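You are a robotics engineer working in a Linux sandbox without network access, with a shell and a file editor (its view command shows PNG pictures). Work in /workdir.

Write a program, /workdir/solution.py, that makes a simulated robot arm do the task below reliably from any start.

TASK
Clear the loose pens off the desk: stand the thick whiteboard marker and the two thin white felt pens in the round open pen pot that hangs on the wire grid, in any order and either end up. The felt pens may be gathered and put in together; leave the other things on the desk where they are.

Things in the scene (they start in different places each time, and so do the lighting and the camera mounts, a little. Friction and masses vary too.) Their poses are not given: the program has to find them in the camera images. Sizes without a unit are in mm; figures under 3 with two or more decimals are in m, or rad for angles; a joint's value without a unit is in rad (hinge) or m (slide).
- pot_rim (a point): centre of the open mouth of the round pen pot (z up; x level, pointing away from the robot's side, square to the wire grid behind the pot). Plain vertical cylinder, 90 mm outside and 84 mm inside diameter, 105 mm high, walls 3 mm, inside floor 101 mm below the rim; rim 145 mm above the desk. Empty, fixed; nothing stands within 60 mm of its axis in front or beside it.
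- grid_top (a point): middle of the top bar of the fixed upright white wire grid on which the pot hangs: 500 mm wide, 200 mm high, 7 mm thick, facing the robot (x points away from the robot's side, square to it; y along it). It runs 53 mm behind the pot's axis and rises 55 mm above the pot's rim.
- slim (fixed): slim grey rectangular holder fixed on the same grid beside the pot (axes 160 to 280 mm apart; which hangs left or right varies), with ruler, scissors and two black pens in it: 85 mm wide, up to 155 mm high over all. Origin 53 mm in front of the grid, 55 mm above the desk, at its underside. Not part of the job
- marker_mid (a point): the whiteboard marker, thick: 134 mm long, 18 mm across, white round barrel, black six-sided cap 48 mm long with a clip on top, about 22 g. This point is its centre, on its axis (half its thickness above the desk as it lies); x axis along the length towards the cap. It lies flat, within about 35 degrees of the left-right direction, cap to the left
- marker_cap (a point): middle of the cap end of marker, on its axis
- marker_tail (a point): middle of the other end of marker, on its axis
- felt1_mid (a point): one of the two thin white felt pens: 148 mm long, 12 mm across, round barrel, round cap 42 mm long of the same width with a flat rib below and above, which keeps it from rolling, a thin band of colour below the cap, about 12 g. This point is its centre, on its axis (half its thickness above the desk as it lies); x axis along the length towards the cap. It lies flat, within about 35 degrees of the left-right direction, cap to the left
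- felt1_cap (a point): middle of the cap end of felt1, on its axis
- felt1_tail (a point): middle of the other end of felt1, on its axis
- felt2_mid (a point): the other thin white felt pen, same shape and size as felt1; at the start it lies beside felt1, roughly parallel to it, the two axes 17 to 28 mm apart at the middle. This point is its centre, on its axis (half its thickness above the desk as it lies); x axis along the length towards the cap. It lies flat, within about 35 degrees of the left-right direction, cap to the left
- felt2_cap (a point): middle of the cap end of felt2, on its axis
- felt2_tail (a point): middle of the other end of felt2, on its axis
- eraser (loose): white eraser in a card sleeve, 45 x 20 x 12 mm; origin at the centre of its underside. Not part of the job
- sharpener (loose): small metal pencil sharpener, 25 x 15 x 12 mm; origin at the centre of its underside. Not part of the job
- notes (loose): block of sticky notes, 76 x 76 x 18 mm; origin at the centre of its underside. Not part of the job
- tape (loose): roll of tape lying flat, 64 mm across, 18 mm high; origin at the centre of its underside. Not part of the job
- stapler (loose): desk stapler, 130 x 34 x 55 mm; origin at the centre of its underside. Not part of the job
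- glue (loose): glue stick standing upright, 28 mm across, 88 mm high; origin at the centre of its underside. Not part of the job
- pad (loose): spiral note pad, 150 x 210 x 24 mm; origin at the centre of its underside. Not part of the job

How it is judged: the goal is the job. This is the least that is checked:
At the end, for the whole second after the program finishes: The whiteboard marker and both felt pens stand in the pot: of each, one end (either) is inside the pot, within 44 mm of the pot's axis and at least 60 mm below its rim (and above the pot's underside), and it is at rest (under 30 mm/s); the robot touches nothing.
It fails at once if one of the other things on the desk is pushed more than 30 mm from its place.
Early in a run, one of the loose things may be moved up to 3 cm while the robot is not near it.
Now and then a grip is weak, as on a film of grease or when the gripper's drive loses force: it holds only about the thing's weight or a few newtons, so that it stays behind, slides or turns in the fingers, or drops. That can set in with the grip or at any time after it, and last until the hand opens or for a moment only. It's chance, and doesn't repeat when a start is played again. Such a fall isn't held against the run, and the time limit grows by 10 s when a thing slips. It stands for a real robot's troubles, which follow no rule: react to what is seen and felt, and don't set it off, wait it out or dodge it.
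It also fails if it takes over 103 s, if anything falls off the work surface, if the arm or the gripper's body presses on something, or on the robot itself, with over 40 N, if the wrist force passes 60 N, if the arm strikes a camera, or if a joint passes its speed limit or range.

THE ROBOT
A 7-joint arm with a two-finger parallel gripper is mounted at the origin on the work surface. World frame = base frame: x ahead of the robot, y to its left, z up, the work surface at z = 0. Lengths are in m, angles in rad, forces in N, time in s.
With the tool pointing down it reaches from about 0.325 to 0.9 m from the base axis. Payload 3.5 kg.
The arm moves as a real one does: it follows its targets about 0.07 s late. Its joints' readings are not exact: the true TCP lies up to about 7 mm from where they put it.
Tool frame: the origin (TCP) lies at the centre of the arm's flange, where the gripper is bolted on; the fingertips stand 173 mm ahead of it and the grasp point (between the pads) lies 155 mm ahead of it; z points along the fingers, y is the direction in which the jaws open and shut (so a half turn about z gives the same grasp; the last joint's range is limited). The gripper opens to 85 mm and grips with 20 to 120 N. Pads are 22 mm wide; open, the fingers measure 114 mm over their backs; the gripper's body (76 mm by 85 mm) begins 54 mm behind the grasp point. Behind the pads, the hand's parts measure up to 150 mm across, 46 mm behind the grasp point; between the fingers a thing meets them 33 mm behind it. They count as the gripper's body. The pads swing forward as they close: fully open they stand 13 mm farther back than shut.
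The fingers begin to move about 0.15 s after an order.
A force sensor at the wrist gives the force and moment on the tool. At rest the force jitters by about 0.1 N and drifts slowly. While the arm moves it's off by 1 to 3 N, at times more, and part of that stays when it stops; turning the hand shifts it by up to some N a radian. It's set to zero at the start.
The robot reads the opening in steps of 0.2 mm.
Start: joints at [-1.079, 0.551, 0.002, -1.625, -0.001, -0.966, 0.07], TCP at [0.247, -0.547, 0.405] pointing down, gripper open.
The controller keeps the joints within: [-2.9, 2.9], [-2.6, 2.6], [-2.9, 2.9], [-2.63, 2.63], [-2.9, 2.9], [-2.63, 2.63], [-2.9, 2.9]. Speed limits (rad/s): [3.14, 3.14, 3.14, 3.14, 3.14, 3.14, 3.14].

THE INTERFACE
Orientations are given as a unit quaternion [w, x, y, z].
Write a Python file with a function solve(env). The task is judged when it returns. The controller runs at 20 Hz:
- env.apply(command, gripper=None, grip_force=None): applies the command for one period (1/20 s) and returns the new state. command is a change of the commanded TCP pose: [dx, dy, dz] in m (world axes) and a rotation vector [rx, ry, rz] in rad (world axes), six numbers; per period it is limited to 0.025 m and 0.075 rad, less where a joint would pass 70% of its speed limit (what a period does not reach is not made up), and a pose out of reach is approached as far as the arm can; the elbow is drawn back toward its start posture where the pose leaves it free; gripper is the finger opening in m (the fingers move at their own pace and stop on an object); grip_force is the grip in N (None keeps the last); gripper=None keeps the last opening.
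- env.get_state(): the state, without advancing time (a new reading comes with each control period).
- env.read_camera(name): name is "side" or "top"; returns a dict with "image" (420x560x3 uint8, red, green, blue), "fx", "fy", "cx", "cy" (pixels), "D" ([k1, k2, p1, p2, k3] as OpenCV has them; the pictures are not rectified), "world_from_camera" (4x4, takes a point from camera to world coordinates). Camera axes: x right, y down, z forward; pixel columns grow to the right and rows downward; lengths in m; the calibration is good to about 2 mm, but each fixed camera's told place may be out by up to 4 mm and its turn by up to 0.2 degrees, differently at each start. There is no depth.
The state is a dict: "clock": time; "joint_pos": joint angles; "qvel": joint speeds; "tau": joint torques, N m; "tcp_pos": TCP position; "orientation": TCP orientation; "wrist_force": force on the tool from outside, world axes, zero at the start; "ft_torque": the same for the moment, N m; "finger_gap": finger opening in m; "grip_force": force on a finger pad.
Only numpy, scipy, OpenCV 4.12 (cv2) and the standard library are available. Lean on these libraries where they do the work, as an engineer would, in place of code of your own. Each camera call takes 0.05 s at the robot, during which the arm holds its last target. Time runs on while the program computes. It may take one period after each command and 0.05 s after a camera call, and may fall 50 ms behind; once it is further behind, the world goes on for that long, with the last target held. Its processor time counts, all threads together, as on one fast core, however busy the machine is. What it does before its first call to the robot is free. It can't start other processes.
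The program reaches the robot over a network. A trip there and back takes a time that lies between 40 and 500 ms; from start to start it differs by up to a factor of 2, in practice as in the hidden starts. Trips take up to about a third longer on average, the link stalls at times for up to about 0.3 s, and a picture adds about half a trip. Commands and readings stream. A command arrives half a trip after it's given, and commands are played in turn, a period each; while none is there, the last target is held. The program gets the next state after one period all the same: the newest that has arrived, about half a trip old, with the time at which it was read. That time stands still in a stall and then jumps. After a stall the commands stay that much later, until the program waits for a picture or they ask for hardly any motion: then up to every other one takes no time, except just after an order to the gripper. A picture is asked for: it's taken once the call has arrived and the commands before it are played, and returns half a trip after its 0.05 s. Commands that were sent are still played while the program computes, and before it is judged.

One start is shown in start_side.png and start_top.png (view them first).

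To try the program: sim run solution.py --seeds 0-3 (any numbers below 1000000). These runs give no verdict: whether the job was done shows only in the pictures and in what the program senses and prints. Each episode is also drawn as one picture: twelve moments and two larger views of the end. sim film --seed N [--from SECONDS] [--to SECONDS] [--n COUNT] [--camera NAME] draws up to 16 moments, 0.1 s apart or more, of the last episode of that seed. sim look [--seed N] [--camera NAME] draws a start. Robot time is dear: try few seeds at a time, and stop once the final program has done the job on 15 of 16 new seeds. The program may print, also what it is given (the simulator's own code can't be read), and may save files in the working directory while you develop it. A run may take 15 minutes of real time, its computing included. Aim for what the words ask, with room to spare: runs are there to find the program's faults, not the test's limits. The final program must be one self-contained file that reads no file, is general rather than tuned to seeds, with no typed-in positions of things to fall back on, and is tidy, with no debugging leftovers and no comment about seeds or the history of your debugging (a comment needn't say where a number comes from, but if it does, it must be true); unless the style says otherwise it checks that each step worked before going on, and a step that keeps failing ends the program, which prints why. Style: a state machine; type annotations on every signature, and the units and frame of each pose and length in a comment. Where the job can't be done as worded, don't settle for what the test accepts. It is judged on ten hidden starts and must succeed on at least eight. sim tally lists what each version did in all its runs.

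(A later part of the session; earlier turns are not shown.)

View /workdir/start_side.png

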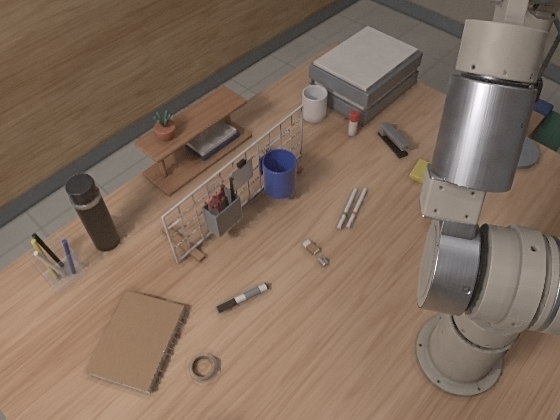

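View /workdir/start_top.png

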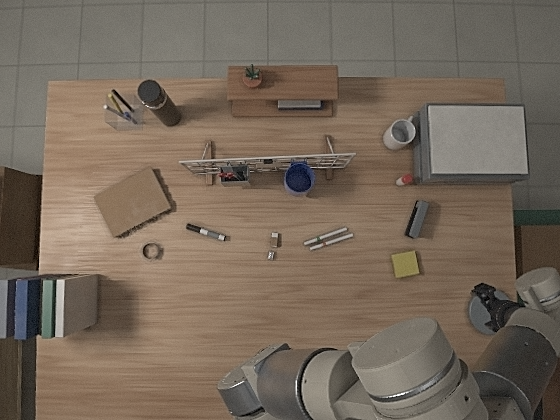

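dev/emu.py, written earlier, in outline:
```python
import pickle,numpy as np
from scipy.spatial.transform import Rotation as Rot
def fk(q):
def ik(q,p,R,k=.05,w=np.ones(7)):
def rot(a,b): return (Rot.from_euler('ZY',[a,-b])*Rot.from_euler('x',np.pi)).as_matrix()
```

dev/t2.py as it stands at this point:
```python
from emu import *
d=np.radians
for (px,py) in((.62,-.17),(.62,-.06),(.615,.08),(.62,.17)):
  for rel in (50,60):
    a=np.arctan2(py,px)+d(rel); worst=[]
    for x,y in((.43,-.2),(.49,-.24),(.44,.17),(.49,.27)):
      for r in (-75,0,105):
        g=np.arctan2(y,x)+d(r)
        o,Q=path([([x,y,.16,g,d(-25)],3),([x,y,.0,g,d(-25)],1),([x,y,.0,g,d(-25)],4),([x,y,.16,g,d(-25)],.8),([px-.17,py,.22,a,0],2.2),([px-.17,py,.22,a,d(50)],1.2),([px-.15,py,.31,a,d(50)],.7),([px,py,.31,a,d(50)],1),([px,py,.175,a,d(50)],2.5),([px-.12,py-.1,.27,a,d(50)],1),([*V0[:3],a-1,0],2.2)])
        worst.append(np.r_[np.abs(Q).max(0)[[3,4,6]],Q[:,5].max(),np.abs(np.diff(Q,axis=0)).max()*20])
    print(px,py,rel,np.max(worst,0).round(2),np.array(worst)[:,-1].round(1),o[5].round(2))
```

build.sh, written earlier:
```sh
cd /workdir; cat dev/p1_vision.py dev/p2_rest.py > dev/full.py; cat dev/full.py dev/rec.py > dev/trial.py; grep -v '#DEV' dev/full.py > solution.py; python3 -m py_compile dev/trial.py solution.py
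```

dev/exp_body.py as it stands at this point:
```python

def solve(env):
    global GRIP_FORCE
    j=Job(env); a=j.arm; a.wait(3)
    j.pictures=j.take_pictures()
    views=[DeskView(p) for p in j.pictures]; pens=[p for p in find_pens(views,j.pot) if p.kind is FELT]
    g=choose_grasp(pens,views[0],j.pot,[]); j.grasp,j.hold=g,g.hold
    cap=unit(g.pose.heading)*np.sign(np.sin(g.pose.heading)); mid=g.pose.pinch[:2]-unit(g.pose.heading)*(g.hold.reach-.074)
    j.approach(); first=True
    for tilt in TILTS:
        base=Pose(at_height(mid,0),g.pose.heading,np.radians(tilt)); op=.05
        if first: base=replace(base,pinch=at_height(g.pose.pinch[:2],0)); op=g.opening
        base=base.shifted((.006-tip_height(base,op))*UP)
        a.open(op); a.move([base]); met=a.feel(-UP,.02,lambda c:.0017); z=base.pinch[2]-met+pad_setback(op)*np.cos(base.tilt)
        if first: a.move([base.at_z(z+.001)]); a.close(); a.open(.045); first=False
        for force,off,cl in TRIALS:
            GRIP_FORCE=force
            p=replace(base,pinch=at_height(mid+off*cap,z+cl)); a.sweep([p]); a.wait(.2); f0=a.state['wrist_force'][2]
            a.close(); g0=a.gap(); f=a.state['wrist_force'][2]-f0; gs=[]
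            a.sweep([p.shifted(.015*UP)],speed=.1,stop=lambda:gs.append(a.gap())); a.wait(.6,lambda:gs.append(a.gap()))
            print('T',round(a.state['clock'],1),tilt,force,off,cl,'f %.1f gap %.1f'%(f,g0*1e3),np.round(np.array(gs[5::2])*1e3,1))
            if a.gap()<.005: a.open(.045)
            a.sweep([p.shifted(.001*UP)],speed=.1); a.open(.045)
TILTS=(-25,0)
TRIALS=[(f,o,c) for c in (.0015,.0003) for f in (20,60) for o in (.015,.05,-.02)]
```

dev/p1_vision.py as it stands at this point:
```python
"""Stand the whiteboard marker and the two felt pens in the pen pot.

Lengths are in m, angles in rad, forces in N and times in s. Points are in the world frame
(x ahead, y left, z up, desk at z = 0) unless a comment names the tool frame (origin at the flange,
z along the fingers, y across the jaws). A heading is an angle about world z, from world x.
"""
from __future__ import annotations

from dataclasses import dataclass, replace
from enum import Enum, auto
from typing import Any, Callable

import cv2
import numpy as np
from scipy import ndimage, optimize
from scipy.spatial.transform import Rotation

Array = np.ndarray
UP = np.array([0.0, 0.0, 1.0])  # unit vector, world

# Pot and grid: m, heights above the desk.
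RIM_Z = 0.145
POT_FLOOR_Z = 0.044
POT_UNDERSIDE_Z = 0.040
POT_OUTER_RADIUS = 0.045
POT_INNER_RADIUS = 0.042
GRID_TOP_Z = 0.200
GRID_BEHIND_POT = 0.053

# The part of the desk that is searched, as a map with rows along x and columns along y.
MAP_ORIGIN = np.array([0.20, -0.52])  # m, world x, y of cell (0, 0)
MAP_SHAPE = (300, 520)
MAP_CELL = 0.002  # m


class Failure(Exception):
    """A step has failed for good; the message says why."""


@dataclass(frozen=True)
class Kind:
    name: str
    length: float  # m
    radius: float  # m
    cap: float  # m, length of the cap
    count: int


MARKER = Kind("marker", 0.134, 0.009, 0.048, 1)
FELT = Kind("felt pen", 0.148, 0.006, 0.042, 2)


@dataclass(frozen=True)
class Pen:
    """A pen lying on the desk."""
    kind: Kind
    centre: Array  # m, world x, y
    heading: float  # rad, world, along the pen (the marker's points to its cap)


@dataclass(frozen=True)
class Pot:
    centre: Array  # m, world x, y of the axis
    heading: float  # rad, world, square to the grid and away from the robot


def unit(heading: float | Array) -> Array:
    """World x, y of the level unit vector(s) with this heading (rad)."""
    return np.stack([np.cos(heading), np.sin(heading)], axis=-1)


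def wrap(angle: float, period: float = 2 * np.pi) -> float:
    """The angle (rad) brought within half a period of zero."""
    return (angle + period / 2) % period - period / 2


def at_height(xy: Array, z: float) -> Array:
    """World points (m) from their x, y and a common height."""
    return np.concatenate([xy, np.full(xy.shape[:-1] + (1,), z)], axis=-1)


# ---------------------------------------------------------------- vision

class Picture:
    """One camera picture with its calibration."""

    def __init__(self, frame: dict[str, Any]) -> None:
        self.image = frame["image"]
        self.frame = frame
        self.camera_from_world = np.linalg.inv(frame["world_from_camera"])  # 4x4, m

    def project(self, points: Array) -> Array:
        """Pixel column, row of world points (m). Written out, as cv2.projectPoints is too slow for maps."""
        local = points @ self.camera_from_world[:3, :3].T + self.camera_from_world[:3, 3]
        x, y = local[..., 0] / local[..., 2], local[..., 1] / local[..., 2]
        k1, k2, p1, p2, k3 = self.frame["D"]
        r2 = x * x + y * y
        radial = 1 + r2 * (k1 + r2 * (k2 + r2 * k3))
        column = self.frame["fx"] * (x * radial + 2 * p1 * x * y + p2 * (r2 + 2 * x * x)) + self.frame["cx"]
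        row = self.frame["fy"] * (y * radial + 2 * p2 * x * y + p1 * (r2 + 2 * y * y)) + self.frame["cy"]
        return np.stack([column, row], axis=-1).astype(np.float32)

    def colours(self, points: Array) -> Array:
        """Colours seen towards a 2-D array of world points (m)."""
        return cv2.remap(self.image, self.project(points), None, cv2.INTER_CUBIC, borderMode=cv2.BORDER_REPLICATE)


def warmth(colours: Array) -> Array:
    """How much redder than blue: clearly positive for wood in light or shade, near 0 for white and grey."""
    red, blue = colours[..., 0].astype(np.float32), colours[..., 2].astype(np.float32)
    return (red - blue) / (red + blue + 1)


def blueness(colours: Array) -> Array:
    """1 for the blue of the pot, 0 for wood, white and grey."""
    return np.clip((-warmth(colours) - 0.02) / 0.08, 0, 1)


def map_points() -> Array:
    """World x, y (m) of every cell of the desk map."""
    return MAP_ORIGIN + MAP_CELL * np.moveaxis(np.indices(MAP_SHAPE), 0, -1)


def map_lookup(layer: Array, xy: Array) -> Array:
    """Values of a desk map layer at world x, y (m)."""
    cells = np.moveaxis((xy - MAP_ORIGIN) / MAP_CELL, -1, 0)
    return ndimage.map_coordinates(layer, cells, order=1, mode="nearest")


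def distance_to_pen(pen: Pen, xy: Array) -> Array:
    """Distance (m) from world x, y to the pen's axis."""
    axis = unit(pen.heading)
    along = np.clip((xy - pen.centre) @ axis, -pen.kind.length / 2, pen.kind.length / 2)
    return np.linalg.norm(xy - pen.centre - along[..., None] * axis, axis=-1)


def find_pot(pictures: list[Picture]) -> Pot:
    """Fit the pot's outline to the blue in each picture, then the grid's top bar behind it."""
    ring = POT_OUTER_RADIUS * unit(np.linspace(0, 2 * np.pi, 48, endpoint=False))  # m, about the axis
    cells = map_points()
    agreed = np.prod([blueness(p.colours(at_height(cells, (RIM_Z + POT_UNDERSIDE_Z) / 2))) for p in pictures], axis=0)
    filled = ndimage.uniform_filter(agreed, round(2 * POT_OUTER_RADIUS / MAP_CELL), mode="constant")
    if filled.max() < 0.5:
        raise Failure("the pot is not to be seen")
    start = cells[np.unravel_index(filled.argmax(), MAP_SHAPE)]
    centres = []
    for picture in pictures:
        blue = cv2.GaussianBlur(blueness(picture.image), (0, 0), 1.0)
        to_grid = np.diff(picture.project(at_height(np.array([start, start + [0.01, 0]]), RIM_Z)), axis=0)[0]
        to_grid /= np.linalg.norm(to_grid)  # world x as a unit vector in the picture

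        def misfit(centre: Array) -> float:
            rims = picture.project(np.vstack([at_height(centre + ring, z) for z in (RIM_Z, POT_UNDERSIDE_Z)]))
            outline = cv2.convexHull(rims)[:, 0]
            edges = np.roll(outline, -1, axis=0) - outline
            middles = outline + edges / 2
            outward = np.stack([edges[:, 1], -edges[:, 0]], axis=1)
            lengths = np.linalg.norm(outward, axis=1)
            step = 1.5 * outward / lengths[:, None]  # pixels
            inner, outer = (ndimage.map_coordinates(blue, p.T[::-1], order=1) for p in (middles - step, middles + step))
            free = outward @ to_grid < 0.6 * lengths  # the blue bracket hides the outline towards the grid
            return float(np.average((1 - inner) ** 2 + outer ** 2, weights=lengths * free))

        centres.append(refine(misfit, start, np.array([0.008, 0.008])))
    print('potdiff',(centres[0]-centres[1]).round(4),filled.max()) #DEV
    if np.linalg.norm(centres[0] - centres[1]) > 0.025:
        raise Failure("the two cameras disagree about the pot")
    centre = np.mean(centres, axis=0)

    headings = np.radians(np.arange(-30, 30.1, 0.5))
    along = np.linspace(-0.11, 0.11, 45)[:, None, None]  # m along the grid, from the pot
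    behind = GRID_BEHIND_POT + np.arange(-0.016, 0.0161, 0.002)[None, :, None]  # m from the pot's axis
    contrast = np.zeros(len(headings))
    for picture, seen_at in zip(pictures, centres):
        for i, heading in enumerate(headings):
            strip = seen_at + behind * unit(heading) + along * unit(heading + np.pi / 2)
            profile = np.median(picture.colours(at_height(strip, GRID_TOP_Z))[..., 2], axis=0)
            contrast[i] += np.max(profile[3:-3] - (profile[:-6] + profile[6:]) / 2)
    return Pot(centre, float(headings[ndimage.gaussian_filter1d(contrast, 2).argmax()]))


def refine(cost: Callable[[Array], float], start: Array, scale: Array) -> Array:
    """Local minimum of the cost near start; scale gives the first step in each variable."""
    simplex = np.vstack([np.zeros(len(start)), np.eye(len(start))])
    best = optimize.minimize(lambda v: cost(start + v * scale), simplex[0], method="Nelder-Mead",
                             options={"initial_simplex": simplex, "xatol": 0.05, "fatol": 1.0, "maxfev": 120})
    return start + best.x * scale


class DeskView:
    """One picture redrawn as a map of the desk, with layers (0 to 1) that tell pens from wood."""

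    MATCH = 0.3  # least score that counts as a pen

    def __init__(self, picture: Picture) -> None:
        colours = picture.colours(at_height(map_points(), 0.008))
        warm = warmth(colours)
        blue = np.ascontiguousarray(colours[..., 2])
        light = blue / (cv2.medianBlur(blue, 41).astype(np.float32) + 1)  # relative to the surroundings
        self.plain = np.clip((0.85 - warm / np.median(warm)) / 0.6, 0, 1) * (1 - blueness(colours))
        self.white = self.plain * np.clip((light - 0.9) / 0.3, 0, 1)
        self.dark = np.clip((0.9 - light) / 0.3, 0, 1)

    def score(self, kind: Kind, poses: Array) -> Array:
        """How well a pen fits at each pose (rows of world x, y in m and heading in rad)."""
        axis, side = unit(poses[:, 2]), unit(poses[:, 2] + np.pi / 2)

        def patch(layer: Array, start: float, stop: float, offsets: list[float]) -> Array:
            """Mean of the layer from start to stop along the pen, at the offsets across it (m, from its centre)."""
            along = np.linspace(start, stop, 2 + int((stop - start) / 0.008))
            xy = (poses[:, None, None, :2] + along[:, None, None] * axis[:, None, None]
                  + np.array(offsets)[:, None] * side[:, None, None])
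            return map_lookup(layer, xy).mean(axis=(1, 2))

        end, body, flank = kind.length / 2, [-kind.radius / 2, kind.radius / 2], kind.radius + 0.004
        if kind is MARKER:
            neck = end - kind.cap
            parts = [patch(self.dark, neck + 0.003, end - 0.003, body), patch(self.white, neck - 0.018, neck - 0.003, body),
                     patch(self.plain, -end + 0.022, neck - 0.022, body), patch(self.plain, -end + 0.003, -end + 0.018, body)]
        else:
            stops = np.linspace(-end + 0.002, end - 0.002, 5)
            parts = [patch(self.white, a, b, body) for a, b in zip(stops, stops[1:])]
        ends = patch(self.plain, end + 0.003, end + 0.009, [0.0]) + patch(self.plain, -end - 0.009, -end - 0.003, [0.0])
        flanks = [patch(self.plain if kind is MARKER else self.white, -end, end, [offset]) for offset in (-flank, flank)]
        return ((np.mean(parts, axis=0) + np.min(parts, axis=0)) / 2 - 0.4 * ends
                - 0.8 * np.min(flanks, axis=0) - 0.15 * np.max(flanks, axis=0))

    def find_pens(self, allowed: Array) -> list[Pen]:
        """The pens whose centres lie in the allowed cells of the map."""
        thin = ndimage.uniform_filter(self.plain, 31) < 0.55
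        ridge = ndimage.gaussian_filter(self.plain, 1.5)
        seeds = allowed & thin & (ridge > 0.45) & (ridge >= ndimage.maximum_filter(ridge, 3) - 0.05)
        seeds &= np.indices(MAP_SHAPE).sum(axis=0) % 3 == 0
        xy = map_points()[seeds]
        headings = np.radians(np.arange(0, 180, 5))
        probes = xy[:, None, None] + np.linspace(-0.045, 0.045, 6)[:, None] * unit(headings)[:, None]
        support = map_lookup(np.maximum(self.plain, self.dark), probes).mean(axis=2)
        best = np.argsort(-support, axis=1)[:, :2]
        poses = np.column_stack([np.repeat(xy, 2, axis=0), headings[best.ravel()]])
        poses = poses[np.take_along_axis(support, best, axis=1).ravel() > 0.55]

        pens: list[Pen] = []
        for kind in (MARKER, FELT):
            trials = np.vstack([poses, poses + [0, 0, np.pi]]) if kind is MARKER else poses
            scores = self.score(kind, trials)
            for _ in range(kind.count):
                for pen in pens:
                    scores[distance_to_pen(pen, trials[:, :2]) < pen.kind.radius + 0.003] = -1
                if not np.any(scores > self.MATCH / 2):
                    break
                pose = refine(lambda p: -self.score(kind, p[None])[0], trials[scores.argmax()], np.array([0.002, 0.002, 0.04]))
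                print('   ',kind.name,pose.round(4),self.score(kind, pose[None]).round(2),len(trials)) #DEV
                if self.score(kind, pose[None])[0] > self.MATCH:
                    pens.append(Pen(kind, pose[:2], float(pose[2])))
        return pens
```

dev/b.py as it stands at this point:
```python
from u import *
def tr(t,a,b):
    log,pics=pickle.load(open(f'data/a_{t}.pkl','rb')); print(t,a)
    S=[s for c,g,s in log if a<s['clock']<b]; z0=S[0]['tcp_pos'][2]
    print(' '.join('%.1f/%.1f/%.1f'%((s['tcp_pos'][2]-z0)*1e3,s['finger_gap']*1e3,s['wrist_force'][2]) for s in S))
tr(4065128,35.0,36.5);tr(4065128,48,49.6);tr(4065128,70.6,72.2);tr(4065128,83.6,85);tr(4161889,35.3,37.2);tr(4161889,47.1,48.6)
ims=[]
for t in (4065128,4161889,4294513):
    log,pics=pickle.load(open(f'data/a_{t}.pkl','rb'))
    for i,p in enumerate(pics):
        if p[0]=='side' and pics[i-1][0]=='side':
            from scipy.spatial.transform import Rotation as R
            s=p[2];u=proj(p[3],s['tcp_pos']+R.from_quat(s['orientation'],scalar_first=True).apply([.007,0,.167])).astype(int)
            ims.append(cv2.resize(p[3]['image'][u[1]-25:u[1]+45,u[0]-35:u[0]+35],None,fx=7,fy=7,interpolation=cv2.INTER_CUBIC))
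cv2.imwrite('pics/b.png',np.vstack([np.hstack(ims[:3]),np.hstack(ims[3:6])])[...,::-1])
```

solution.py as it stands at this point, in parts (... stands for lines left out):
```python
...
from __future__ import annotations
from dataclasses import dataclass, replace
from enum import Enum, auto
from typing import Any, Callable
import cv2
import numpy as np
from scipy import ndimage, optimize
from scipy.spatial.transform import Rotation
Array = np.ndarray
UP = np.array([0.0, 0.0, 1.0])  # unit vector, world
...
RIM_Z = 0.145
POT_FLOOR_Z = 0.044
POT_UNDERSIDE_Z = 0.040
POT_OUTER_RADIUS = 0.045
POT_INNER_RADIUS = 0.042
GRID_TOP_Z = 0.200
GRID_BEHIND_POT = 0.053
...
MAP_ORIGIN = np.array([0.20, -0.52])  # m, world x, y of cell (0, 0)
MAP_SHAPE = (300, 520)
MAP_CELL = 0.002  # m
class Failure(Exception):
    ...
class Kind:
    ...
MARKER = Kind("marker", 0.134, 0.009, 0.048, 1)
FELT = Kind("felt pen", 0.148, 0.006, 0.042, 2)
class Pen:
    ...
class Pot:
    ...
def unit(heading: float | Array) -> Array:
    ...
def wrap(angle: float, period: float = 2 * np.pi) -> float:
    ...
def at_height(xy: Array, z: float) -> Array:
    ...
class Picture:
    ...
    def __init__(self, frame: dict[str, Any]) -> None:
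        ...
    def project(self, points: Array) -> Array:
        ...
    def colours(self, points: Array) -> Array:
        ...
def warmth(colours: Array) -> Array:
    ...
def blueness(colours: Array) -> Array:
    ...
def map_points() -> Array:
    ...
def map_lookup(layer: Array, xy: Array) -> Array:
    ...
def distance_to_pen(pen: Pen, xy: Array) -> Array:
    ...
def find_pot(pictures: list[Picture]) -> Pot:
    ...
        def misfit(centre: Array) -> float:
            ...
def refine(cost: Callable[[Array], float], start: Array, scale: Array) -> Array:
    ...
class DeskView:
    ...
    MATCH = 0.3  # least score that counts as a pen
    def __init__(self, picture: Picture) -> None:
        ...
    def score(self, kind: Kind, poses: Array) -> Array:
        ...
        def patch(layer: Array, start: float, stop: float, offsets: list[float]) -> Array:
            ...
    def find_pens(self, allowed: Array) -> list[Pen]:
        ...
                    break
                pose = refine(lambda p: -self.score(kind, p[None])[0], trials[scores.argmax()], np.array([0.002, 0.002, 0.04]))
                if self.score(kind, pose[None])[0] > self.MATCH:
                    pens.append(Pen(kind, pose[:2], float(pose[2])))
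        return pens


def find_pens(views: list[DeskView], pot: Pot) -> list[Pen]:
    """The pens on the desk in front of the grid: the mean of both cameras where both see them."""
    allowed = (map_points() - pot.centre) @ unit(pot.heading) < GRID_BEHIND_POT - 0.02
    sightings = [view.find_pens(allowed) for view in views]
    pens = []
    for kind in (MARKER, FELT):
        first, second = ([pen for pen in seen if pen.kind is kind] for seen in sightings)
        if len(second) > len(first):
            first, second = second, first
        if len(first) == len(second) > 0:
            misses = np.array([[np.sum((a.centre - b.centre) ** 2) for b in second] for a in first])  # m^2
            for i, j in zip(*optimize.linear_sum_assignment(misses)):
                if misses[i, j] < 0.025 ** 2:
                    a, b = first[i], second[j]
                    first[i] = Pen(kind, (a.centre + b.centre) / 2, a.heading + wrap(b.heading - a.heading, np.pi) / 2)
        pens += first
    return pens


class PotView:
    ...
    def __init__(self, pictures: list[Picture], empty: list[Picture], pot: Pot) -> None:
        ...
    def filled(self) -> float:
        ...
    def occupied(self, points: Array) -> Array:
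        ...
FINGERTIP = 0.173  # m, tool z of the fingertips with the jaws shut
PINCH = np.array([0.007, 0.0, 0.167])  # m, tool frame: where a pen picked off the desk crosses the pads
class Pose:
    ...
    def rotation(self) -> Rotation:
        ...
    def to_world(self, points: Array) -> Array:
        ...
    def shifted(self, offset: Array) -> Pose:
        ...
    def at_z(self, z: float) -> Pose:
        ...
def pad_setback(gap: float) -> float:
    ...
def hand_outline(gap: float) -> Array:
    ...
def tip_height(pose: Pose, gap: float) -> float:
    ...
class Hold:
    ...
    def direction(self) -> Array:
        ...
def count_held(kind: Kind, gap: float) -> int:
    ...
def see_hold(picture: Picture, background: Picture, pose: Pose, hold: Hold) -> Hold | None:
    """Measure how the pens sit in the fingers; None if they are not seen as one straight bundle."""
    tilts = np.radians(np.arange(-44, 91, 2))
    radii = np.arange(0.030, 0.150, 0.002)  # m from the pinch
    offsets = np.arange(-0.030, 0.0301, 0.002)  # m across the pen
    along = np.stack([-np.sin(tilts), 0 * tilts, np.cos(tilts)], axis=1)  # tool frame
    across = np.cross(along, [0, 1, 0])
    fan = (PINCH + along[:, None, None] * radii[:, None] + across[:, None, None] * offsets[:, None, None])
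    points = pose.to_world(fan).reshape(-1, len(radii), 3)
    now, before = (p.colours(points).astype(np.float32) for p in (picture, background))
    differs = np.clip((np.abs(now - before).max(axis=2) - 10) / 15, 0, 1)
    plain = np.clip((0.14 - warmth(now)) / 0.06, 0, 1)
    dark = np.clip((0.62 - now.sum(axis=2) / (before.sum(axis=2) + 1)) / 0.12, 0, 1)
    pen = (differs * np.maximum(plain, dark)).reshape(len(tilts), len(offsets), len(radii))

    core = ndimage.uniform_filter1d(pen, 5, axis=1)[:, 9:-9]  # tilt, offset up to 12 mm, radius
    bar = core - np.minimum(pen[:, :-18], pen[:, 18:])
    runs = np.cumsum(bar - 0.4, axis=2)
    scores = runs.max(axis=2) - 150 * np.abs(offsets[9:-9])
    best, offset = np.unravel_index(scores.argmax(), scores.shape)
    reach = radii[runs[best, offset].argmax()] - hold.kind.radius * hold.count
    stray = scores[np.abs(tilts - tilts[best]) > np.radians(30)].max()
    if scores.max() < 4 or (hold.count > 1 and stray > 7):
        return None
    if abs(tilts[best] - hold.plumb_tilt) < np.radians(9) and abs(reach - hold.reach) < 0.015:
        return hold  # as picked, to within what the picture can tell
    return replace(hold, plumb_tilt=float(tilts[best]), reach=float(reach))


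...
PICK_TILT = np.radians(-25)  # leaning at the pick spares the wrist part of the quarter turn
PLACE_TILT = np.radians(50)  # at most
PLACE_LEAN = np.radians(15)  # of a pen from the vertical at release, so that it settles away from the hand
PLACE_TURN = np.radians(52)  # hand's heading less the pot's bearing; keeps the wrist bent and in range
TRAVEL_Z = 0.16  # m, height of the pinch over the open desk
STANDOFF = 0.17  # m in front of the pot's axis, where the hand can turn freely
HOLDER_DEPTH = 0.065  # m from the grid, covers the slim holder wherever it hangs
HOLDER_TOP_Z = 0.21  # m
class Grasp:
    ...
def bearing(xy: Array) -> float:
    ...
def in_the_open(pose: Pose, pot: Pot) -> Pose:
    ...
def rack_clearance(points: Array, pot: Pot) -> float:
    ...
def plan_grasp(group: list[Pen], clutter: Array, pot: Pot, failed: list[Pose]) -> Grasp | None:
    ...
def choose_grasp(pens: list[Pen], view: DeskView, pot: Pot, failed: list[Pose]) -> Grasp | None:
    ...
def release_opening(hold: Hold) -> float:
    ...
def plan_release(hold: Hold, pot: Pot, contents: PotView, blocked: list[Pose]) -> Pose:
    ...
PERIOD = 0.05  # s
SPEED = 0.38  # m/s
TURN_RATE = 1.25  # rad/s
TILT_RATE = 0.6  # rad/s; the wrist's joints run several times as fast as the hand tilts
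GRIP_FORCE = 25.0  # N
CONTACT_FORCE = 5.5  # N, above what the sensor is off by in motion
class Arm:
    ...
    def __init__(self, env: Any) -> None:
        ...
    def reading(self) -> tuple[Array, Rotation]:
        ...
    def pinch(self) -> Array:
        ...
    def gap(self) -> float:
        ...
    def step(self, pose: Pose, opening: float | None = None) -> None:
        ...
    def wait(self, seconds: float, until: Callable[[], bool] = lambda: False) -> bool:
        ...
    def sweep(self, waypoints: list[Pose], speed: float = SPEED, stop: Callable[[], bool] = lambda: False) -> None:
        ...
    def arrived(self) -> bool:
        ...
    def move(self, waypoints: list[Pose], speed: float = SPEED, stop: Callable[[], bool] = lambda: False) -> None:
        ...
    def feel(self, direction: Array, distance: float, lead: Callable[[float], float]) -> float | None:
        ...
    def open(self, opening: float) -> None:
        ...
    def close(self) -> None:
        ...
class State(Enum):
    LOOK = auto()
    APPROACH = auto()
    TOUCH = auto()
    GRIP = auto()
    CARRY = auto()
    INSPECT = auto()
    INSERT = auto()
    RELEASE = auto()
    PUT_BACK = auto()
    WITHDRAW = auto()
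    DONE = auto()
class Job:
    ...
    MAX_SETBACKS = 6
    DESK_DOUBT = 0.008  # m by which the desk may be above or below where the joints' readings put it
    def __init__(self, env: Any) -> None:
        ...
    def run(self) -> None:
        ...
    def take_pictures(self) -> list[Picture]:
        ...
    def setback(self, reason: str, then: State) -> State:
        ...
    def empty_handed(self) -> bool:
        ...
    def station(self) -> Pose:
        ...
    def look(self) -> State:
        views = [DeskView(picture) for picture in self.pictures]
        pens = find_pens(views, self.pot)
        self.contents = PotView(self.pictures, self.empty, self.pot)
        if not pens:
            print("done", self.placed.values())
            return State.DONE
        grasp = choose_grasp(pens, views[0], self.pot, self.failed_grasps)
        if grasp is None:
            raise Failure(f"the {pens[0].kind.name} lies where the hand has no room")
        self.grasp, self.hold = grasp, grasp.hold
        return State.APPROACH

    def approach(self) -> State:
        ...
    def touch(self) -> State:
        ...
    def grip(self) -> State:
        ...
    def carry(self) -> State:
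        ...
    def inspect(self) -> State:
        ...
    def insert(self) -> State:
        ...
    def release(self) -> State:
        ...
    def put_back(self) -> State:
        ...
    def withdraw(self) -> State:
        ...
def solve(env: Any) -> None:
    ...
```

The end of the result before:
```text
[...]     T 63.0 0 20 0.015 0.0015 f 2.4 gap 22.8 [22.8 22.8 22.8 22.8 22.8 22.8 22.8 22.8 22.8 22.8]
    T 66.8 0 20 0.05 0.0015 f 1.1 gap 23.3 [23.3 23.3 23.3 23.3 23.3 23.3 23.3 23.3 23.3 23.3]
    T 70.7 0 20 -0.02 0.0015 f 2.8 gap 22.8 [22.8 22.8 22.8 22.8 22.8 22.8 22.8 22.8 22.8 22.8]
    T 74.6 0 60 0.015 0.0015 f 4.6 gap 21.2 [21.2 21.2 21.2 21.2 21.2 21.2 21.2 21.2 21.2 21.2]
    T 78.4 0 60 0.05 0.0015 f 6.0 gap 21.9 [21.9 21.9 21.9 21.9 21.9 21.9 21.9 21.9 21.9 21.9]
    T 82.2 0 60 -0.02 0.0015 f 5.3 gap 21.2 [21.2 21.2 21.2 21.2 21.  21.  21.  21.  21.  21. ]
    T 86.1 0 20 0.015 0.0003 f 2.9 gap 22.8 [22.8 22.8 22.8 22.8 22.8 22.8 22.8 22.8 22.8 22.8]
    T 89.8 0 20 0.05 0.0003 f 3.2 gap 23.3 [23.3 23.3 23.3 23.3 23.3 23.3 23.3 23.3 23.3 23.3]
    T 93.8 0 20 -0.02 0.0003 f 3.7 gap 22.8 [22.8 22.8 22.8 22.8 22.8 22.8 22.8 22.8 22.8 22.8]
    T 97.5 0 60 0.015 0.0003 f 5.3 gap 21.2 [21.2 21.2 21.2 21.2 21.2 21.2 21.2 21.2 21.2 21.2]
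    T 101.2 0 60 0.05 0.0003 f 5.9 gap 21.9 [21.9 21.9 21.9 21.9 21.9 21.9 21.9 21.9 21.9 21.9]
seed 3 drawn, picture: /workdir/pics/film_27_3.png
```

```bash
cd /workdir; python3 - <<'E'
s=open('dev/exp_body.py').read()
s=s[:s.index('TILTS=(')]+'''TILTS=(-25,)
TRIALS=[(f,o,c) for c in (.0003,.0015,.0027,.0039) for f in (20,60) for o in (.022,.053,-.024)]
'''
s=s.replace("if first: a.move([base.at_z(z+.001)]); a.close(); a.open(.045); first=False","if first: a.move([base.at_z(z+.001)]); first=False")
open('dev/exp_body.py','w').write(s)
E
cat dev/full.py dev/exp_body.py dev/rec.py > dev/exp.py; python3 -m py_compile dev/exp.py && sim run dev/exp.py --seeds 1 | grep -E '^seed|peaks|T |rror|line'
```

```text
seed 1: stopped at 103.01 s: out of time (103.01 s, 0.31 s of it while the program computed)
  peaks (forces smoothed over 0.04 s; joint_speed as a share of its limit): {'wrist_N': 48.87, 'joint_speed': 0.27}
    T 13.9 -25 20 0.022 0.0003 f 1.4 gap 22.6 [22.6 22.6 22.6 22.6 21.9 21.9 21.9 21.9 21.9 21.9]
    T 17.6 -25 20 0.053 0.0003 f 1.1 gap 22.6 [22.6 22.6 22.6 22.4 22.1 22.1 22.1 22.1 22.1 22.1]
    T 21.5 -25 20 -0.024 0.0003 f 1.1 gap 22.6 [22.6 22.6 22.6 22.6 22.4 14.9  0.5  0.   0.   0. ]
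    T 25.5 -25 60 0.022 0.0003 f 10.5 gap 21.0 [21.  21.  20.8 13.6  0.2  0.   0.   0.   0.   0. ]
    T 29.5 -25 60 0.053 0.0003 f 0.4 gap 21.5 [21.5 21.5 21.5 21.5 21.5 21.5 21.5 21.5 21.5 21.5]
    T 33.5 -25 60 -0.024 0.0003 f 5.7 gap 21.0 [21.  21.  20.8 20.8 20.8 20.8 20.8 20.8 20.8 20.8]
    T 37.3 -25 20 0.022 0.0015 f 0.8 gap 23.1 [23.1 23.1 23.1 23.1 23.1 23.1 23.1 23.1 23.1 23.1]
    T 41.3 -25 20 0.053 0.0015 f -0.0 gap 22.6 [22.6 22.6 22.6 22.6 22.6 22.6 22.6 22.6 22.6 22.6]
    T 45.4 -25 20 -0.024 0.0015 f 1.2 gap 22.6 [22.6 22.6 22.6 22.6 22.6 22.6 22.6 22.6 22.6 22.6]
    T 49.3 -25 60 0.022 0.0015 f -0.4 gap 20.8 [20.8 20.8 20.8 20.8 20.8 20.8 20.8 20.8 20.8 20.8]
    T 53.2 -25 60 0.053 0.0015 f -0.0 gap 20.8 [20.8 20.8 20.8 20.8 20.8 20.8 20.8 20.8 20.8 20.8]
    T 57.2 -25 60 -0.024 0.0015 f 6.4 gap 20.8 [20.8 20.8 20.6  9.9  0.   0.   0.   0.   0.   0. ]
    T 61.3 -25 20 0.022 0.0027 f -0.3 gap 22.6 [22.6 22.6 22.6 22.6 22.6 22.6 22.6 22.6 22.6 22.6]
    T 65.0 -25 20 0.053 0.0027 f -0.1 gap 22.4 [22.4 22.4 22.4 22.4 22.4 22.4 22.4 22.4 22.4 22.4]
    T 68.9 -25 20 -0.024 0.0027 f 0.7 gap 22.4 [22.4 22.4 22.4 22.4 22.4 22.4 22.4 22.4 22.4 22.4]
    T 72.7 -25 60 0.022 0.0027 f 0.3 gap 21.0 [21. 21. 21. 21. 21. 21. 21. 21. 21. 21.]
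    T 76.6 -25 60 0.053 0.0027 f 0.1 gap 20.6 [20.6 20.6 20.6 20.6 20.6 20.6 20.6 20.6 20.6 20.6]
    T 80.5 -25 60 -0.024 0.0027 f 6.0 gap 20.3 [20.3 20.3 19.2  2.9  0.   0.   0.   0.   0.   0. ]
    T 84.7 -25 20 0.022 0.0039 f 5.7 gap 22.8 [22.8 22.8 22.6 18.3  6.3  0.   0.   0.   0.   0. ]
    T 88.7 -25 20 0.053 0.0039 f 0.4 gap 21.9 [21.9 21.9 21.9 21.9 21.9 21.9 21.9 21.9 21.9 21.9]
    T 92.6 -25 20 -0.024 0.0039 f 0.4 gap 22.4 [22.4 22.4 22.4 22.4 22.4 22.4 22.4 22.4 22.4 19.2]
    T 96.6 -25 60 0.022 0.0039 f 1.2 gap 8.1 [8.1 8.1 8.1 8.1 8.1 8.1 8.1 8.1 8.1 8.1]
    T 100.5 -25 60 0.053 0.0039 f 1.7 gap 7.9 [7.9 7.9 7.9 7.9 7.9 7.9 7.9 7.9 7.9 7.9]
seed 1 drawn, picture: /workdir/pics/film_28_1.png
```

```bash
cd /workdir; python3 - <<'E'
def sub(s,a,b):
    assert s.count(a)==1,(a,s.count(a)); return s.replace(a,b)
s=open('dev/p1_vision.py').read()
s=sub(s,"along the pen (the marker's points to its cap)","along the pen towards its cap")
s=sub(s,'''    MATCH = 0.3  # least score that counts as a pen

''','')
s=sub(s,'''        self.dark = np''','''        self.grey = self.plain - 0.7 * self.white
        self.dark = np''')
s=sub(s,"patch(self.plain, -end + 0.022, neck - 0.022, body)","patch(self.grey, -end + 0.024, neck - 0.026, body)")
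s=sub(s,'''        return ((np.mean(parts, axis=0) + np.min(parts, axis=0)) / 2 - 0.4 * ends
''','''        crowd = np.maximum(patch(self.plain, -end, end, [-0.05, -0.04, -0.03]), patch(self.plain, -end, end, [0.03, 0.04, 0.05]))
        return ((np.mean(parts, axis=0) + np.min(parts, axis=0)) / 2 - 0.4 * ends - np.maximum(crowd - 0.35, 0)
''')
s=sub(s,'''    def find_pens(self, allowed: Array) -> list[Pen]:
        """The pens whose centres lie in the allowed cells of the map."""''','''    def cap_heading(self, centre: Array, heading: float) -> float:
        """The heading (rad) of a felt pen's cap: the way to its band of colour, from its centre (m, world)."""
        band = FELT.length / 2 - FELT.cap + np.linspace(-0.012, 0.002, 8)[:, None]  # m from the centre
        ahead, behind = (map_lookup(self.white, centre + sign * band * unit(heading)).min() for sign in (1, -1))
        print('      band',round(ahead,2),round(behind,2)) #DEV
        return heading if ahead < behind else heading + np.pi

    def find_pens(self, allowed: Array, least_score: dict[Kind, float]) -> list[Pen]:
        """The pens whose centres lie in the allowed cells of the map."""''')
s=sub(s,"self.MATCH / 2","least_score[kind] / 2")
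s=sub(s,'''> self.MATCH:
                    pens.append(Pen(kind, pose[:2], float(pose[2])))''','''> least_score[kind]:
                    heading = pose[2] if kind is MARKER else self.cap_heading(pose[:2], pose[2])
                    pens.append(Pen(kind, pose[:2], float(heading)))''')
open('dev/p1_vision.py','w').write(s)

s=open('dev/p2_rest.py').read()
s=sub(s,"def find_pens(views: list[DeskView], pot: Pot)","def find_pens(views: list[DeskView], pot: Pot, least_score: dict[Kind, float])")
s=sub(s,"view.find_pens(allowed)","view.find_pens(allowed, least_score)")
s=sub(s,"        pens = find_pens(views, self.pot)\n","""        # A pen that should be in the pot already has to be seen more clearly to be believed.
        least_score = {kind: 0.35 if placed < kind.count else 0.55 for kind, placed in self.placed.items()}
        pens = find_pens(views, self.pot, least_score)
""")
a=s.index("    differs = np.clip");b=s.index("    core = ndimage")
s=s[:a]+'''    paler = np.clip((warmth(before) - warmth(now) - 0.02) / 0.05, 0, 1)
    darker = np.clip((0.62 - now.sum(axis=2) / (before.sum(axis=2) + 1)) / 0.12, 0, 1)
    shape = (len(tilts), len(offsets), len(radii))
    pen = np.maximum(paler, darker).reshape(shape)
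    on_wood = (warmth(before) > 0.11).reshape(shape)[:, 9:-9]  # elsewhere a pen may not show

'''+s[b:]
s=sub(s,"    runs = np.cumsum(bar - 0.4, axis=2)\n","    runs = np.cumsum(np.where(on_wood, bar - 0.4, np.maximum(bar - 0.4, 0.02)), axis=2)\n")
s=sub(s,"    reach = radii[runs[best, offset].argmax()] - hold.kind.radius * hold.count","    reach = radii[runs[best, offset].argmax()] - hold.kind.radius * hold.count")
s=sub(s,"radii = np.arange(0.030, 0.150, 0.002)","radii = np.arange(0.030, 0.156, 0.002)")
open('dev/p2_rest.py','w').write(s)
E
sh dev/build.sh; cat > dev/t3.py <<'E'
import full as F, pickle, sys, u, numpy as np
from scipy.spatial.transform import Rotation as R
for t in (4065128,4161889,4294513):
    log,pics=pickle.load(open(f'data/a_{t}.pkl','rb'))
    P=[F.Picture(p[3]) for p in pics[:2]];pot=F.find_pot(P)
    for i,p in enumerate(pics):
        if p[0]=='top':
            P=[F.Picture(q[3]) for q in pics[i:i+2]];print('look',p[2]['clock'])
            F.find_pens([F.DeskView(q) for q in P],pot,{F.MARKER:.3,F.FELT:.3})
        elif pics[i-1][0]=='side':
            s=p[2];r=R.from_quat(s['orientation'],scalar_first=True);x=r.apply([1,0,0])
            pose=F.Pose(s['tcp_pos']+r.apply(F.PINCH),F.bearing(x),np.arcsin(x[2]))
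            F.see_hold(F.Picture(p[3]),P[1],pose,F.Hold(F.FELT,2,1.134,.09) if s['finger_gap']>.02 else F.Hold(F.MARKER,1,1.134,.08))
for c in u.caps():
    P=[F.Picture(c[n][0]) for n in('top','side')];pot=F.find_pot(P);print('look cap');print([round(np.degrees(p.heading)) for p in F.find_pens([F.DeskView(q) for q in P],pot,{F.MARKER:.3,F.FELT:.3})])
E
python3 dev/t3.py | sed -E 's/ +(marker|felt) (pen )?\[ *([-0-9.]+) +([-0-9.]+)[^]]*\] \[([^]]*)\] [0-9]+/\1(\3,\4)\5/; s/ +band/b/; s/marker/M/; s/felt/F/' | grep -v potdiff | tr '\n' ' ' | sed 's/look/\nlook/g; s/ hold/\n hold/g'
```

```bash
cd /workdir; cat > dev/t2.py <<'E'
from emu import *
d=np.radians
for x,y in((.41,-.12),(.43,-.2),(.46,-.18),(.40,.22),(.44,.3)):
  for g in (85,100,115,130):
    r=[]
    for b in (-25,-18,-12,-6):
        a=d(67)
        o,Q=path([([x,y,.16,d(g),d(b)],4),([x,y,.03,d(g),d(b)],.8),([x,y,.0,d(g),d(b)],4),([x,y,.02,d(g),d(b)],.5),([x,y,.16,d(g),d(b)],.7),([.45,.16,.25,a,0],1.5),([.45,.16,.25,a,d(50)],1.8)])
        r.append('v%.1f lim%.2f q6 %.2f'%(np.abs(np.diff(Q[60:-36],axis=0)).max()*20,(LIM-np.abs(Q)).min(),Q[:,5].max()))
    print(x,y,g,round(g-np.degrees(np.arctan2(y,x))),' | '.join(r))
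for px,py in ((.615,.17),(.615,.07),(.615,-.06)):
  for b in (55,60,65):
    a=np.arctan2(py,px)+d(52)
    o,Q=path([([.46,0,.16,a,0],4),([px-.17,py,.25,a,0],1.5),([px-.17,py,.25,a,d(50)],1.8),([px-.17,py,.33,a,d(b)],.8),([px,py,.33,a,d(b)],1),([px,py,.19,a,d(b)],3),([px-.03,py-.03,.24,a,d(b)],1),([px-.17,py-.03,.24,a,d(b)],.6),([*V0[:3],.4,0],2.2)])
    print(px,py,b,np.abs(Q).max(0).round(2),np.abs(np.diff(Q,axis=0)).max()*20)
E
python3 dev/t2.py
```

```text

look 0.2083 M(0.4558,-0.2215)0.84 F(0.4738,0.1864)0.79 b 0.01 0.99 F(0.4529,0.1781)0.72 b 0.19 0.99 M(0.4581,-0.2331)0.79 F(0.4754,0.1784)0.73 b 0.0 1.0 F(0.455,0.168)0.7 b 0.0 1.0 
look 7.6667 M(0.4802,-0.2329)0.86 F(0.4737,0.1863)0.78 b 0.01 0.97 F(0.453,0.1781)0.73 b 0.17 0.95 M(0.4805,-0.2424)0.8 F(0.4753,0.1784)0.73 b 0.0 1.0 F(0.455,0.168)0.7 b 0.0 1.0    
 hold 64.0 0.073 0.0 15.1 1.0 expected 65.0 0.08 
look 27.4 M(0.4741,0.191)0.38 F(0.453,0.178)0.74 b 0.14 0.95 M(0.4729,0.1718)0.31 F(0.455,0.1681)0.7 b 0.0 1.0 
look 40.325 M(0.4642,0.1775)0.42 F(0.478,0.1874)0.52 b 0.0 0.99 M(0.4649,0.1651)0.44 F(0.4789,0.1789)0.6 b 0.0 0.99    
 hold 62.0 0.072 -0.004 6.2 0.1 expected 65.0 0.09 
look 62.9917 M(0.4581,0.1726)0.47 F(0.4705,0.1831)0.58 b 0.02 0.82 F(0.6346,-0.0515)0.18 M(0.4543,0.2107)0.28 F(0.4712,0.1765)0.55 b 0.0 0.98 F(0.4595,0.1693)0.62 b 0.01 1.0 
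look 75.7167 M(0.4489,0.17)0.43 F(0.4635,0.1786)0.56 b 0.0 0.97 M(0.457,0.1537)0.43 F(0.4655,0.1689)0.6 b 0.12 1.0    
 hold 64.0 0.11 -0.008 11.1 0.4 expected 65.0 0.09 
look 98.8667 M(0.4498,0.158)0.4 F(0.4562,0.1774)0.6 b 0.0 0.74 M(0.4525,0.15)0.44 F(0.4606,0.1649)0.68 b 0.4 0.99 
look 0.2833 M(0.4768,0.1942)0.78 F(0.4761,-0.2097)0.77 b 0.0 1.0 F(0.4513,-0.206)0.67 b 0.0 0.99 M(0.4793,0.1943)0.75 F(0.4789,-0.2058)0.69 b 0.0 0.92 F(0.4536,-0.2017)0.6 b 0.0 0.92    
 hold 54.0 0.073 0.0 15.1 1.9 expected 65.0 0.08 
look 25.0583 M(0.4493,-0.2121)0.33 F(0.4761,-0.2097)0.76 b 0.0 1.0 F(0.6553,-0.0855)0.23 M(0.6076,-0.1671)0.28 F(0.4788,-0.2059)0.69 b 0.0 0.93 F(0.4537,-0.2017)0.6 b 0.0 0.92 
look 39.7083 M(0.4741,-0.1999)0.26 F(0.4707,-0.2086)0.83 b 0.0 1.0 F(0.4508,-0.2061)0.7 b 0.0 1.0 M(0.6151,-0.1784)0.3 F(0.4723,-0.2029)0.68 b 0.0 0.96 F(0.4535,-0.2007)0.61 b 0.0 0.99    
 hold 56.0 0.084 0.0 18.7 3.4 expected 65.0 0.09 
look 62.4833 M(0.5994,-0.1696)0.29 F(0.6553,-0.086)0.24 F(0.6553,-0.086)0.24 M(0.607,-0.1647)0.27 
look 0.1917 M(0.4681,-0.1835)0.77 F(0.4672,0.2232)0.68 b 0.0 0.99 F(0.4539,0.2447)0.59 b 0.0 1.0 M(0.4713,-0.187)0.82 F(0.4538,0.2436)0.71 b 0.0 1.0 F(0.4673,0.2245)0.75 b 0.0 1.0    
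 hold 64.0 0.077 0.0 16.8 -0.3 expected 65.0 0.08 
look 22.0917 M(0.4405,0.1991)0.32 F(0.4671,0.2232)0.68 b 0.0 0.99 M(0.4382,0.1984)0.3 F(0.4535,0.2434)0.71 b 0.0 1.0 F(0.4673,0.2244)0.76 b 0.0 1.0 
look 32.9917 M(0.4337,0.1987)0.33 F(0.4743,0.2203)0.67 b 0.0 0.99 M(0.4335,0.1996)0.28 F(0.4752,0.2215)0.75 b 0.0 1.0 F(0.4517,0.2441)0.71 b 0.0 1.0 
look 45.9083 M(0.4814,0.2319)0.31 F(0.4471,0.245)0.59 b 0.0 0.93 M(0.6149,-0.2337)0.27 F(0.475,0.2216)0.76 b 0.0 1.0 F(0.4471,0.2449)0.65 b 0.0 0.99 
look 57.5333 M(0.5818,-0.1874)0.36 F(0.4743,0.2205)0.65 b 0.0 0.99 F(0.4432,0.2461)0.59 b 0.0 0.93 M(0.6144,-0.2326)0.26 F(0.4741,0.2202)0.72 b 0.0 1.0 F(0.4431,0.2461)0.64 b 0.0 1.0 
look 70.575 M(0.438,0.2378)0.27 F(0.4743,0.2204)0.65 b 0.0 0.99 F(0.4387,0.2471)0.55 b 0.0 0.93 M(0.4354,0.2396)0.34 F(0.4749,0.2216)0.75 b 0.0 1.0 
look 84.1667 M(0.4312,0.197)0.27 F(0.4734,0.2221)0.66 b 0.0 0.98 F(0.4387,0.2473)0.55 b 0.0 0.92 M(0.4352,0.2395)0.33 F(0.4738,0.2221)0.78 b 0.0 1.0 
look 96.85 M(0.4317,0.1964)0.28 F(0.4733,0.222)0.67 b 0.0 0.98 F(0.4427,0.2466)0.58 b 0.0 0.95 M(0.6157,-0.234)0.25 F(0.4738,0.2221)0.78 b 0.0 1.0 F(0.4426,0.245)0.63 b 0.0 0.99 
look cap M(0.4558,-0.2215)0.84 F(0.4738,0.1864)0.79 b 0.01 0.99 F(0.4529,0.1781)0.72 b 0.19 0.99 M(0.4581,-0.2331)0.79 F(0.4754,0.1784)0.73 b 0.0 1.0 F(0.455,0.168)0.7 b 0.0 1.0 [69, 101, 106] 
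look cap M(0.4436,0.2272)0.7 F(0.4667,-0.2185)0.82 b 0.0 1.0 F(0.4411,-0.2199)0.72 b 0.0 1.0 M(0.4406,0.221)0.79 F(0.4593,-0.2154)0.76 b 0.0 1.0 F(0.4341,-0.2178)0.67 b 0.0 0.99 [111, 68, 69] 
look cap M(0.4681,-0.1835)0.77 F(0.4672,0.2232)0.68 b 0.0 0.99 F(0.4539,0.2447)0.59 b 0.0 1.0 M(0.4713,-0.187)0.82 F(0.4538,0.2436)0.71 b 0.0 1.0 F(0.4673,0.2245)0.75 b 0.0 1.0 [79, 67, 70] 
look cap M(0.4768,0.1942)0.78 F(0.4761,-0.2097)0.77 b 0.0 1.0 F(0.4513,-0.206)0.67 b 0.0 0.99 M(0.4793,0.1943)0.75 F(0.4789,-0.2058)0.69 b 0.0 0.92 F(0.4536,-0.2017)0.6 b 0.0 0.92 [116, 82, 80] 
look cap M(0.4626,-0.1821)0.82 F(0.485,0.2409)0.74 b 0.0 1.0 F(0.46,0.2331)0.69 b 0.0 1.0 M(0.4644,-0.1854)0.83 F(0.4856,0.2411)0.71 b 0.0 1.0 F(0.461,0.2328)0.66 b 0.0 1.0 [83, 92, 94] 
look cap M(0.4744,0.2513)0.76 F(0.4536,-0.2221)0.65 b 0.0 1.0 F(0.4787,-0.232)0.73 b 0.0 1.0 M(0.4761,0.2487)0.77 F(0.481,-0.2274)0.58 b 0.0 0.99 F(0.455,-0.2169)0.49 b 0.0 0.9 [115, 98, 98] 
look cap M(0.4574,0.2003)0.83 F(0.4739,-0.1908)0.83 b 0.12 1.0 F(0.4498,-0.1944)0.73 b 0.0 1.0 M(0.4624,0.1995)0.81 F(0.4771,-0.1854)0.76 b 0.0 0.98 F(0.4522,-0.1892)0.66 b 0.0 0.95 [120, 76, 72] 
look cap M(0.4802,0.2332)0.72 F(0.4473,-0.1655)0.65 b 0.0 0.99 F(0.429,-0.1801)0.6 b 0.0 0.96 M(0.4852,0.2336)0.71 F(0.4503,-0.1626)0.6 b 0.0 1.0 F(0.4319,-0.178)0.51 b 0.0 0.92 [65, 96, 98] 
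look cap M(0.4485,0.2343)0.73 F(0.4507,-0.2074)0.55 b 0.0 0.92 F(0.4669,-0.1892)0.62 b 0.0 0.91 M(0.4486,0.2249)0.78 F(0.4652,-0.1923)0.43 b 0.0 0.77 F(0.448,-0.2086)0.36 b 0.0 0.71 [77, 104, 109] 
look cap M(0.4855,0.2514)0.78 F(0.4771,-0.2178)0.7 b 0.0 0.96 F(0.453,-0.2055)0.62 b 0.0 0.97 M(0.4772,0.2534)0.8 F(0.472,-0.2105)0.55 b 0.0 0.87 F(0.4478,-0.1969)0.54 b 0.0 0.9 [78, 79, 83] 
look cap M(0.4487,0.1654)0.84 F(0.4594,-0.1679)0.69 b 0.0 0.99 F(0.4419,-0.1846)0.65 b 0.0 0.99 M(0.4584,0.1611)0.77 F(0.4651,-0.1666)0.45 b 0.0 0.47 F(0.4495,-0.1837)0.48 b 0.0 0.85 [99, 111, 111] 
look cap M(0.4744,0.2345)0.75 F(0.4552,-0.2208)0.68 b 0.0 1.0 F(0.473,-0.235)0.69 b 0.0 1.0 M(0.4719,0.2366)0.66 F(0.4711,-0.2286)0.67 b 0.0 0.98 F(0.4533,-0.2139)0.61 b 0.0 0.94 [70, 77, 76]
```

```text
0.41 -0.12 85 101 v0.9 lim0.32 q6 -0.10 | v0.9 lim0.32 q6 -0.09 | v0.8 lim0.33 q6 -0.10 | v0.8 lim0.34 q6 -0.13
0.41 -0.12 100 116 v5.8 lim0.04 q6 -0.13 | v1.3 lim0.27 q6 0.11 | v0.9 lim0.29 q6 -0.01 | v1.1 lim0.32 q6 -0.08
0.41 -0.12 115 131 v2.4 lim0.00 q6 -0.27 | v1.8 lim0.21 q6 0.29 | v1.1 lim0.25 q6 0.11 | v1.3 lim0.29 q6 -0.04
0.41 -0.12 130 146 v3.1 lim0.00 q6 -0.23 | v1.5 lim0.17 q6 0.40 | v1.4 lim0.21 q6 0.19 | v1.5 lim0.27 q6 -0.01
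0.43 -0.2 85 110 v0.9 lim0.39 q6 -0.08 | v0.8 lim0.41 q6 -0.11 | v0.8 lim0.42 q6 -0.14 | v1.0 lim0.43 q6 -0.20
0.43 -0.2 100 125 v3.4 lim0.31 q6 0.26 | v1.1 lim0.35 q6 0.07 | v1.1 lim0.38 q6 -0.06 | v1.3 lim0.42 q6 -0.15
0.43 -0.2 115 140 v1.9 lim0.00 q6 -0.16 | v1.2 lim0.29 q6 0.23 | v1.3 lim0.34 q6 0.03 | v1.5 lim0.39 q6 -0.12
0.43 -0.2 130 155 v4.4 lim0.00 q6 -0.10 | v1.5 lim0.25 q6 0.32 | v1.6 lim0.30 q6 0.10 | v1.7 lim0.29 q6 -0.09
0.46 -0.18 85 106 v0.8 lim0.43 q6 -0.16 | v0.7 lim0.43 q6 -0.18 | v0.8 lim0.43 q6 -0.20 | v0.9 lim0.43 q6 -0.25
0.46 -0.18 100 121 v1.8 lim0.37 q6 0.15 | v0.9 lim0.40 q6 -0.03 | v1.0 lim0.43 q6 -0.12 | v1.2 lim0.43 q6 -0.20
0.46 -0.18 115 136 v4.1 lim0.06 q6 -0.08 | v1.1 lim0.34 q6 0.15 | v1.3 lim0.39 q6 -0.04 | v1.4 lim0.44 q6 -0.17
0.46 -0.18 130 151 v3.1 lim0.00 q6 -0.11 | v1.4 lim0.30 q6 0.26 | v1.5 lim0.35 q6 0.04 | v1.7 lim0.37 q6 -0.14
0.4 0.22 85 56 v0.6 lim0.39 q6 -0.66 | v0.7 lim0.34 q6 -0.53 | v0.7 lim0.31 q6 -0.42 | v0.7 lim0.27 q6 -0.32
0.4 0.22 100 71 v0.7 lim0.35 q6 -0.53 | v0.7 lim0.31 q6 -0.42 | v0.7 lim0.29 q6 -0.34 | v0.8 lim0.26 q6 -0.27
0.4 0.22 115 86 v0.7 lim0.31 q6 -0.36 | v0.8 lim0.28 q6 -0.29 | v0.8 lim0.26 q6 -0.25 | v0.8 lim0.24 q6 -0.23
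0.4 0.22 130 101 v0.8 lim0.26 q6 -0.14 | v0.8 lim0.24 q6 -0.14 | v0.8 lim0.23 q6 -0.15 | v0.8 lim0.22 q6 -0.18
0.44 0.3 85 51 v0.5 lim0.43 q6 -0.67 | v0.6 lim0.39 q6 -0.67 | v0.6 lim0.36 q6 -0.59 | v0.7 lim0.32 q6 -0.48
0.44 0.3 100 66 v0.6 lim0.41 q6 -0.67 | v0.6 lim0.37 q6 -0.61 | v0.6 lim0.34 q6 -0.52 | v0.7 lim0.31 q6 -0.44
0.44 0.3 115 81 v0.6 lim0.38 q6 -0.57 | v0.6 lim0.35 q6 -0.49 | v0.7 lim0.32 q6 -0.44 | v0.7 lim0.29 q6 -0.40
0.44 0.3 130 96 v0.6 lim0.34 q6 -0.39 | v0.7 lim0.32 q6 -0.35 | v0.7 lim0.30 q6 -0.34 | v0.7 lim0.28 q6 -0.35
0.615 0.17 55 [1.08 0.67 0.33 2.24 1.29 1.02 2.57] 1.8408967965387424
0.615 0.17 60 [1.08 0.72 0.34 2.26 1.34 1.08 2.69] 1.8408967965387424
0.615 0.17 65 [1.08 0.77 0.34 2.27 1.38 1.15 2.8 ] 1.8408967965387424
0.615 0.07 55 [1.08 0.66 0.29 2.24 1.27 1.08 2.59] 1.7794254685837219
0.615 0.07 60 [1.08 0.71 0.29 2.25 1.34 1.15 2.7 ] 1.7794254685837219
0.615 0.07 65 [1.08 0.76 0.29 2.26 1.39 1.21 2.79] 1.7794254685837219
0.615 -0.06 55 [1.08 0.66 0.25 2.2  1.27 1.13 2.55] 1.6301031850920333
0.615 -0.06 60 [1.08 0.71 0.25 2.2  1.34 1.19 2.65] 1.6301031850920333
0.615 -0.06 65 [1.08 0.76 0.27 2.2  1.39 1.24 2.73] 1.6301031850920333
```

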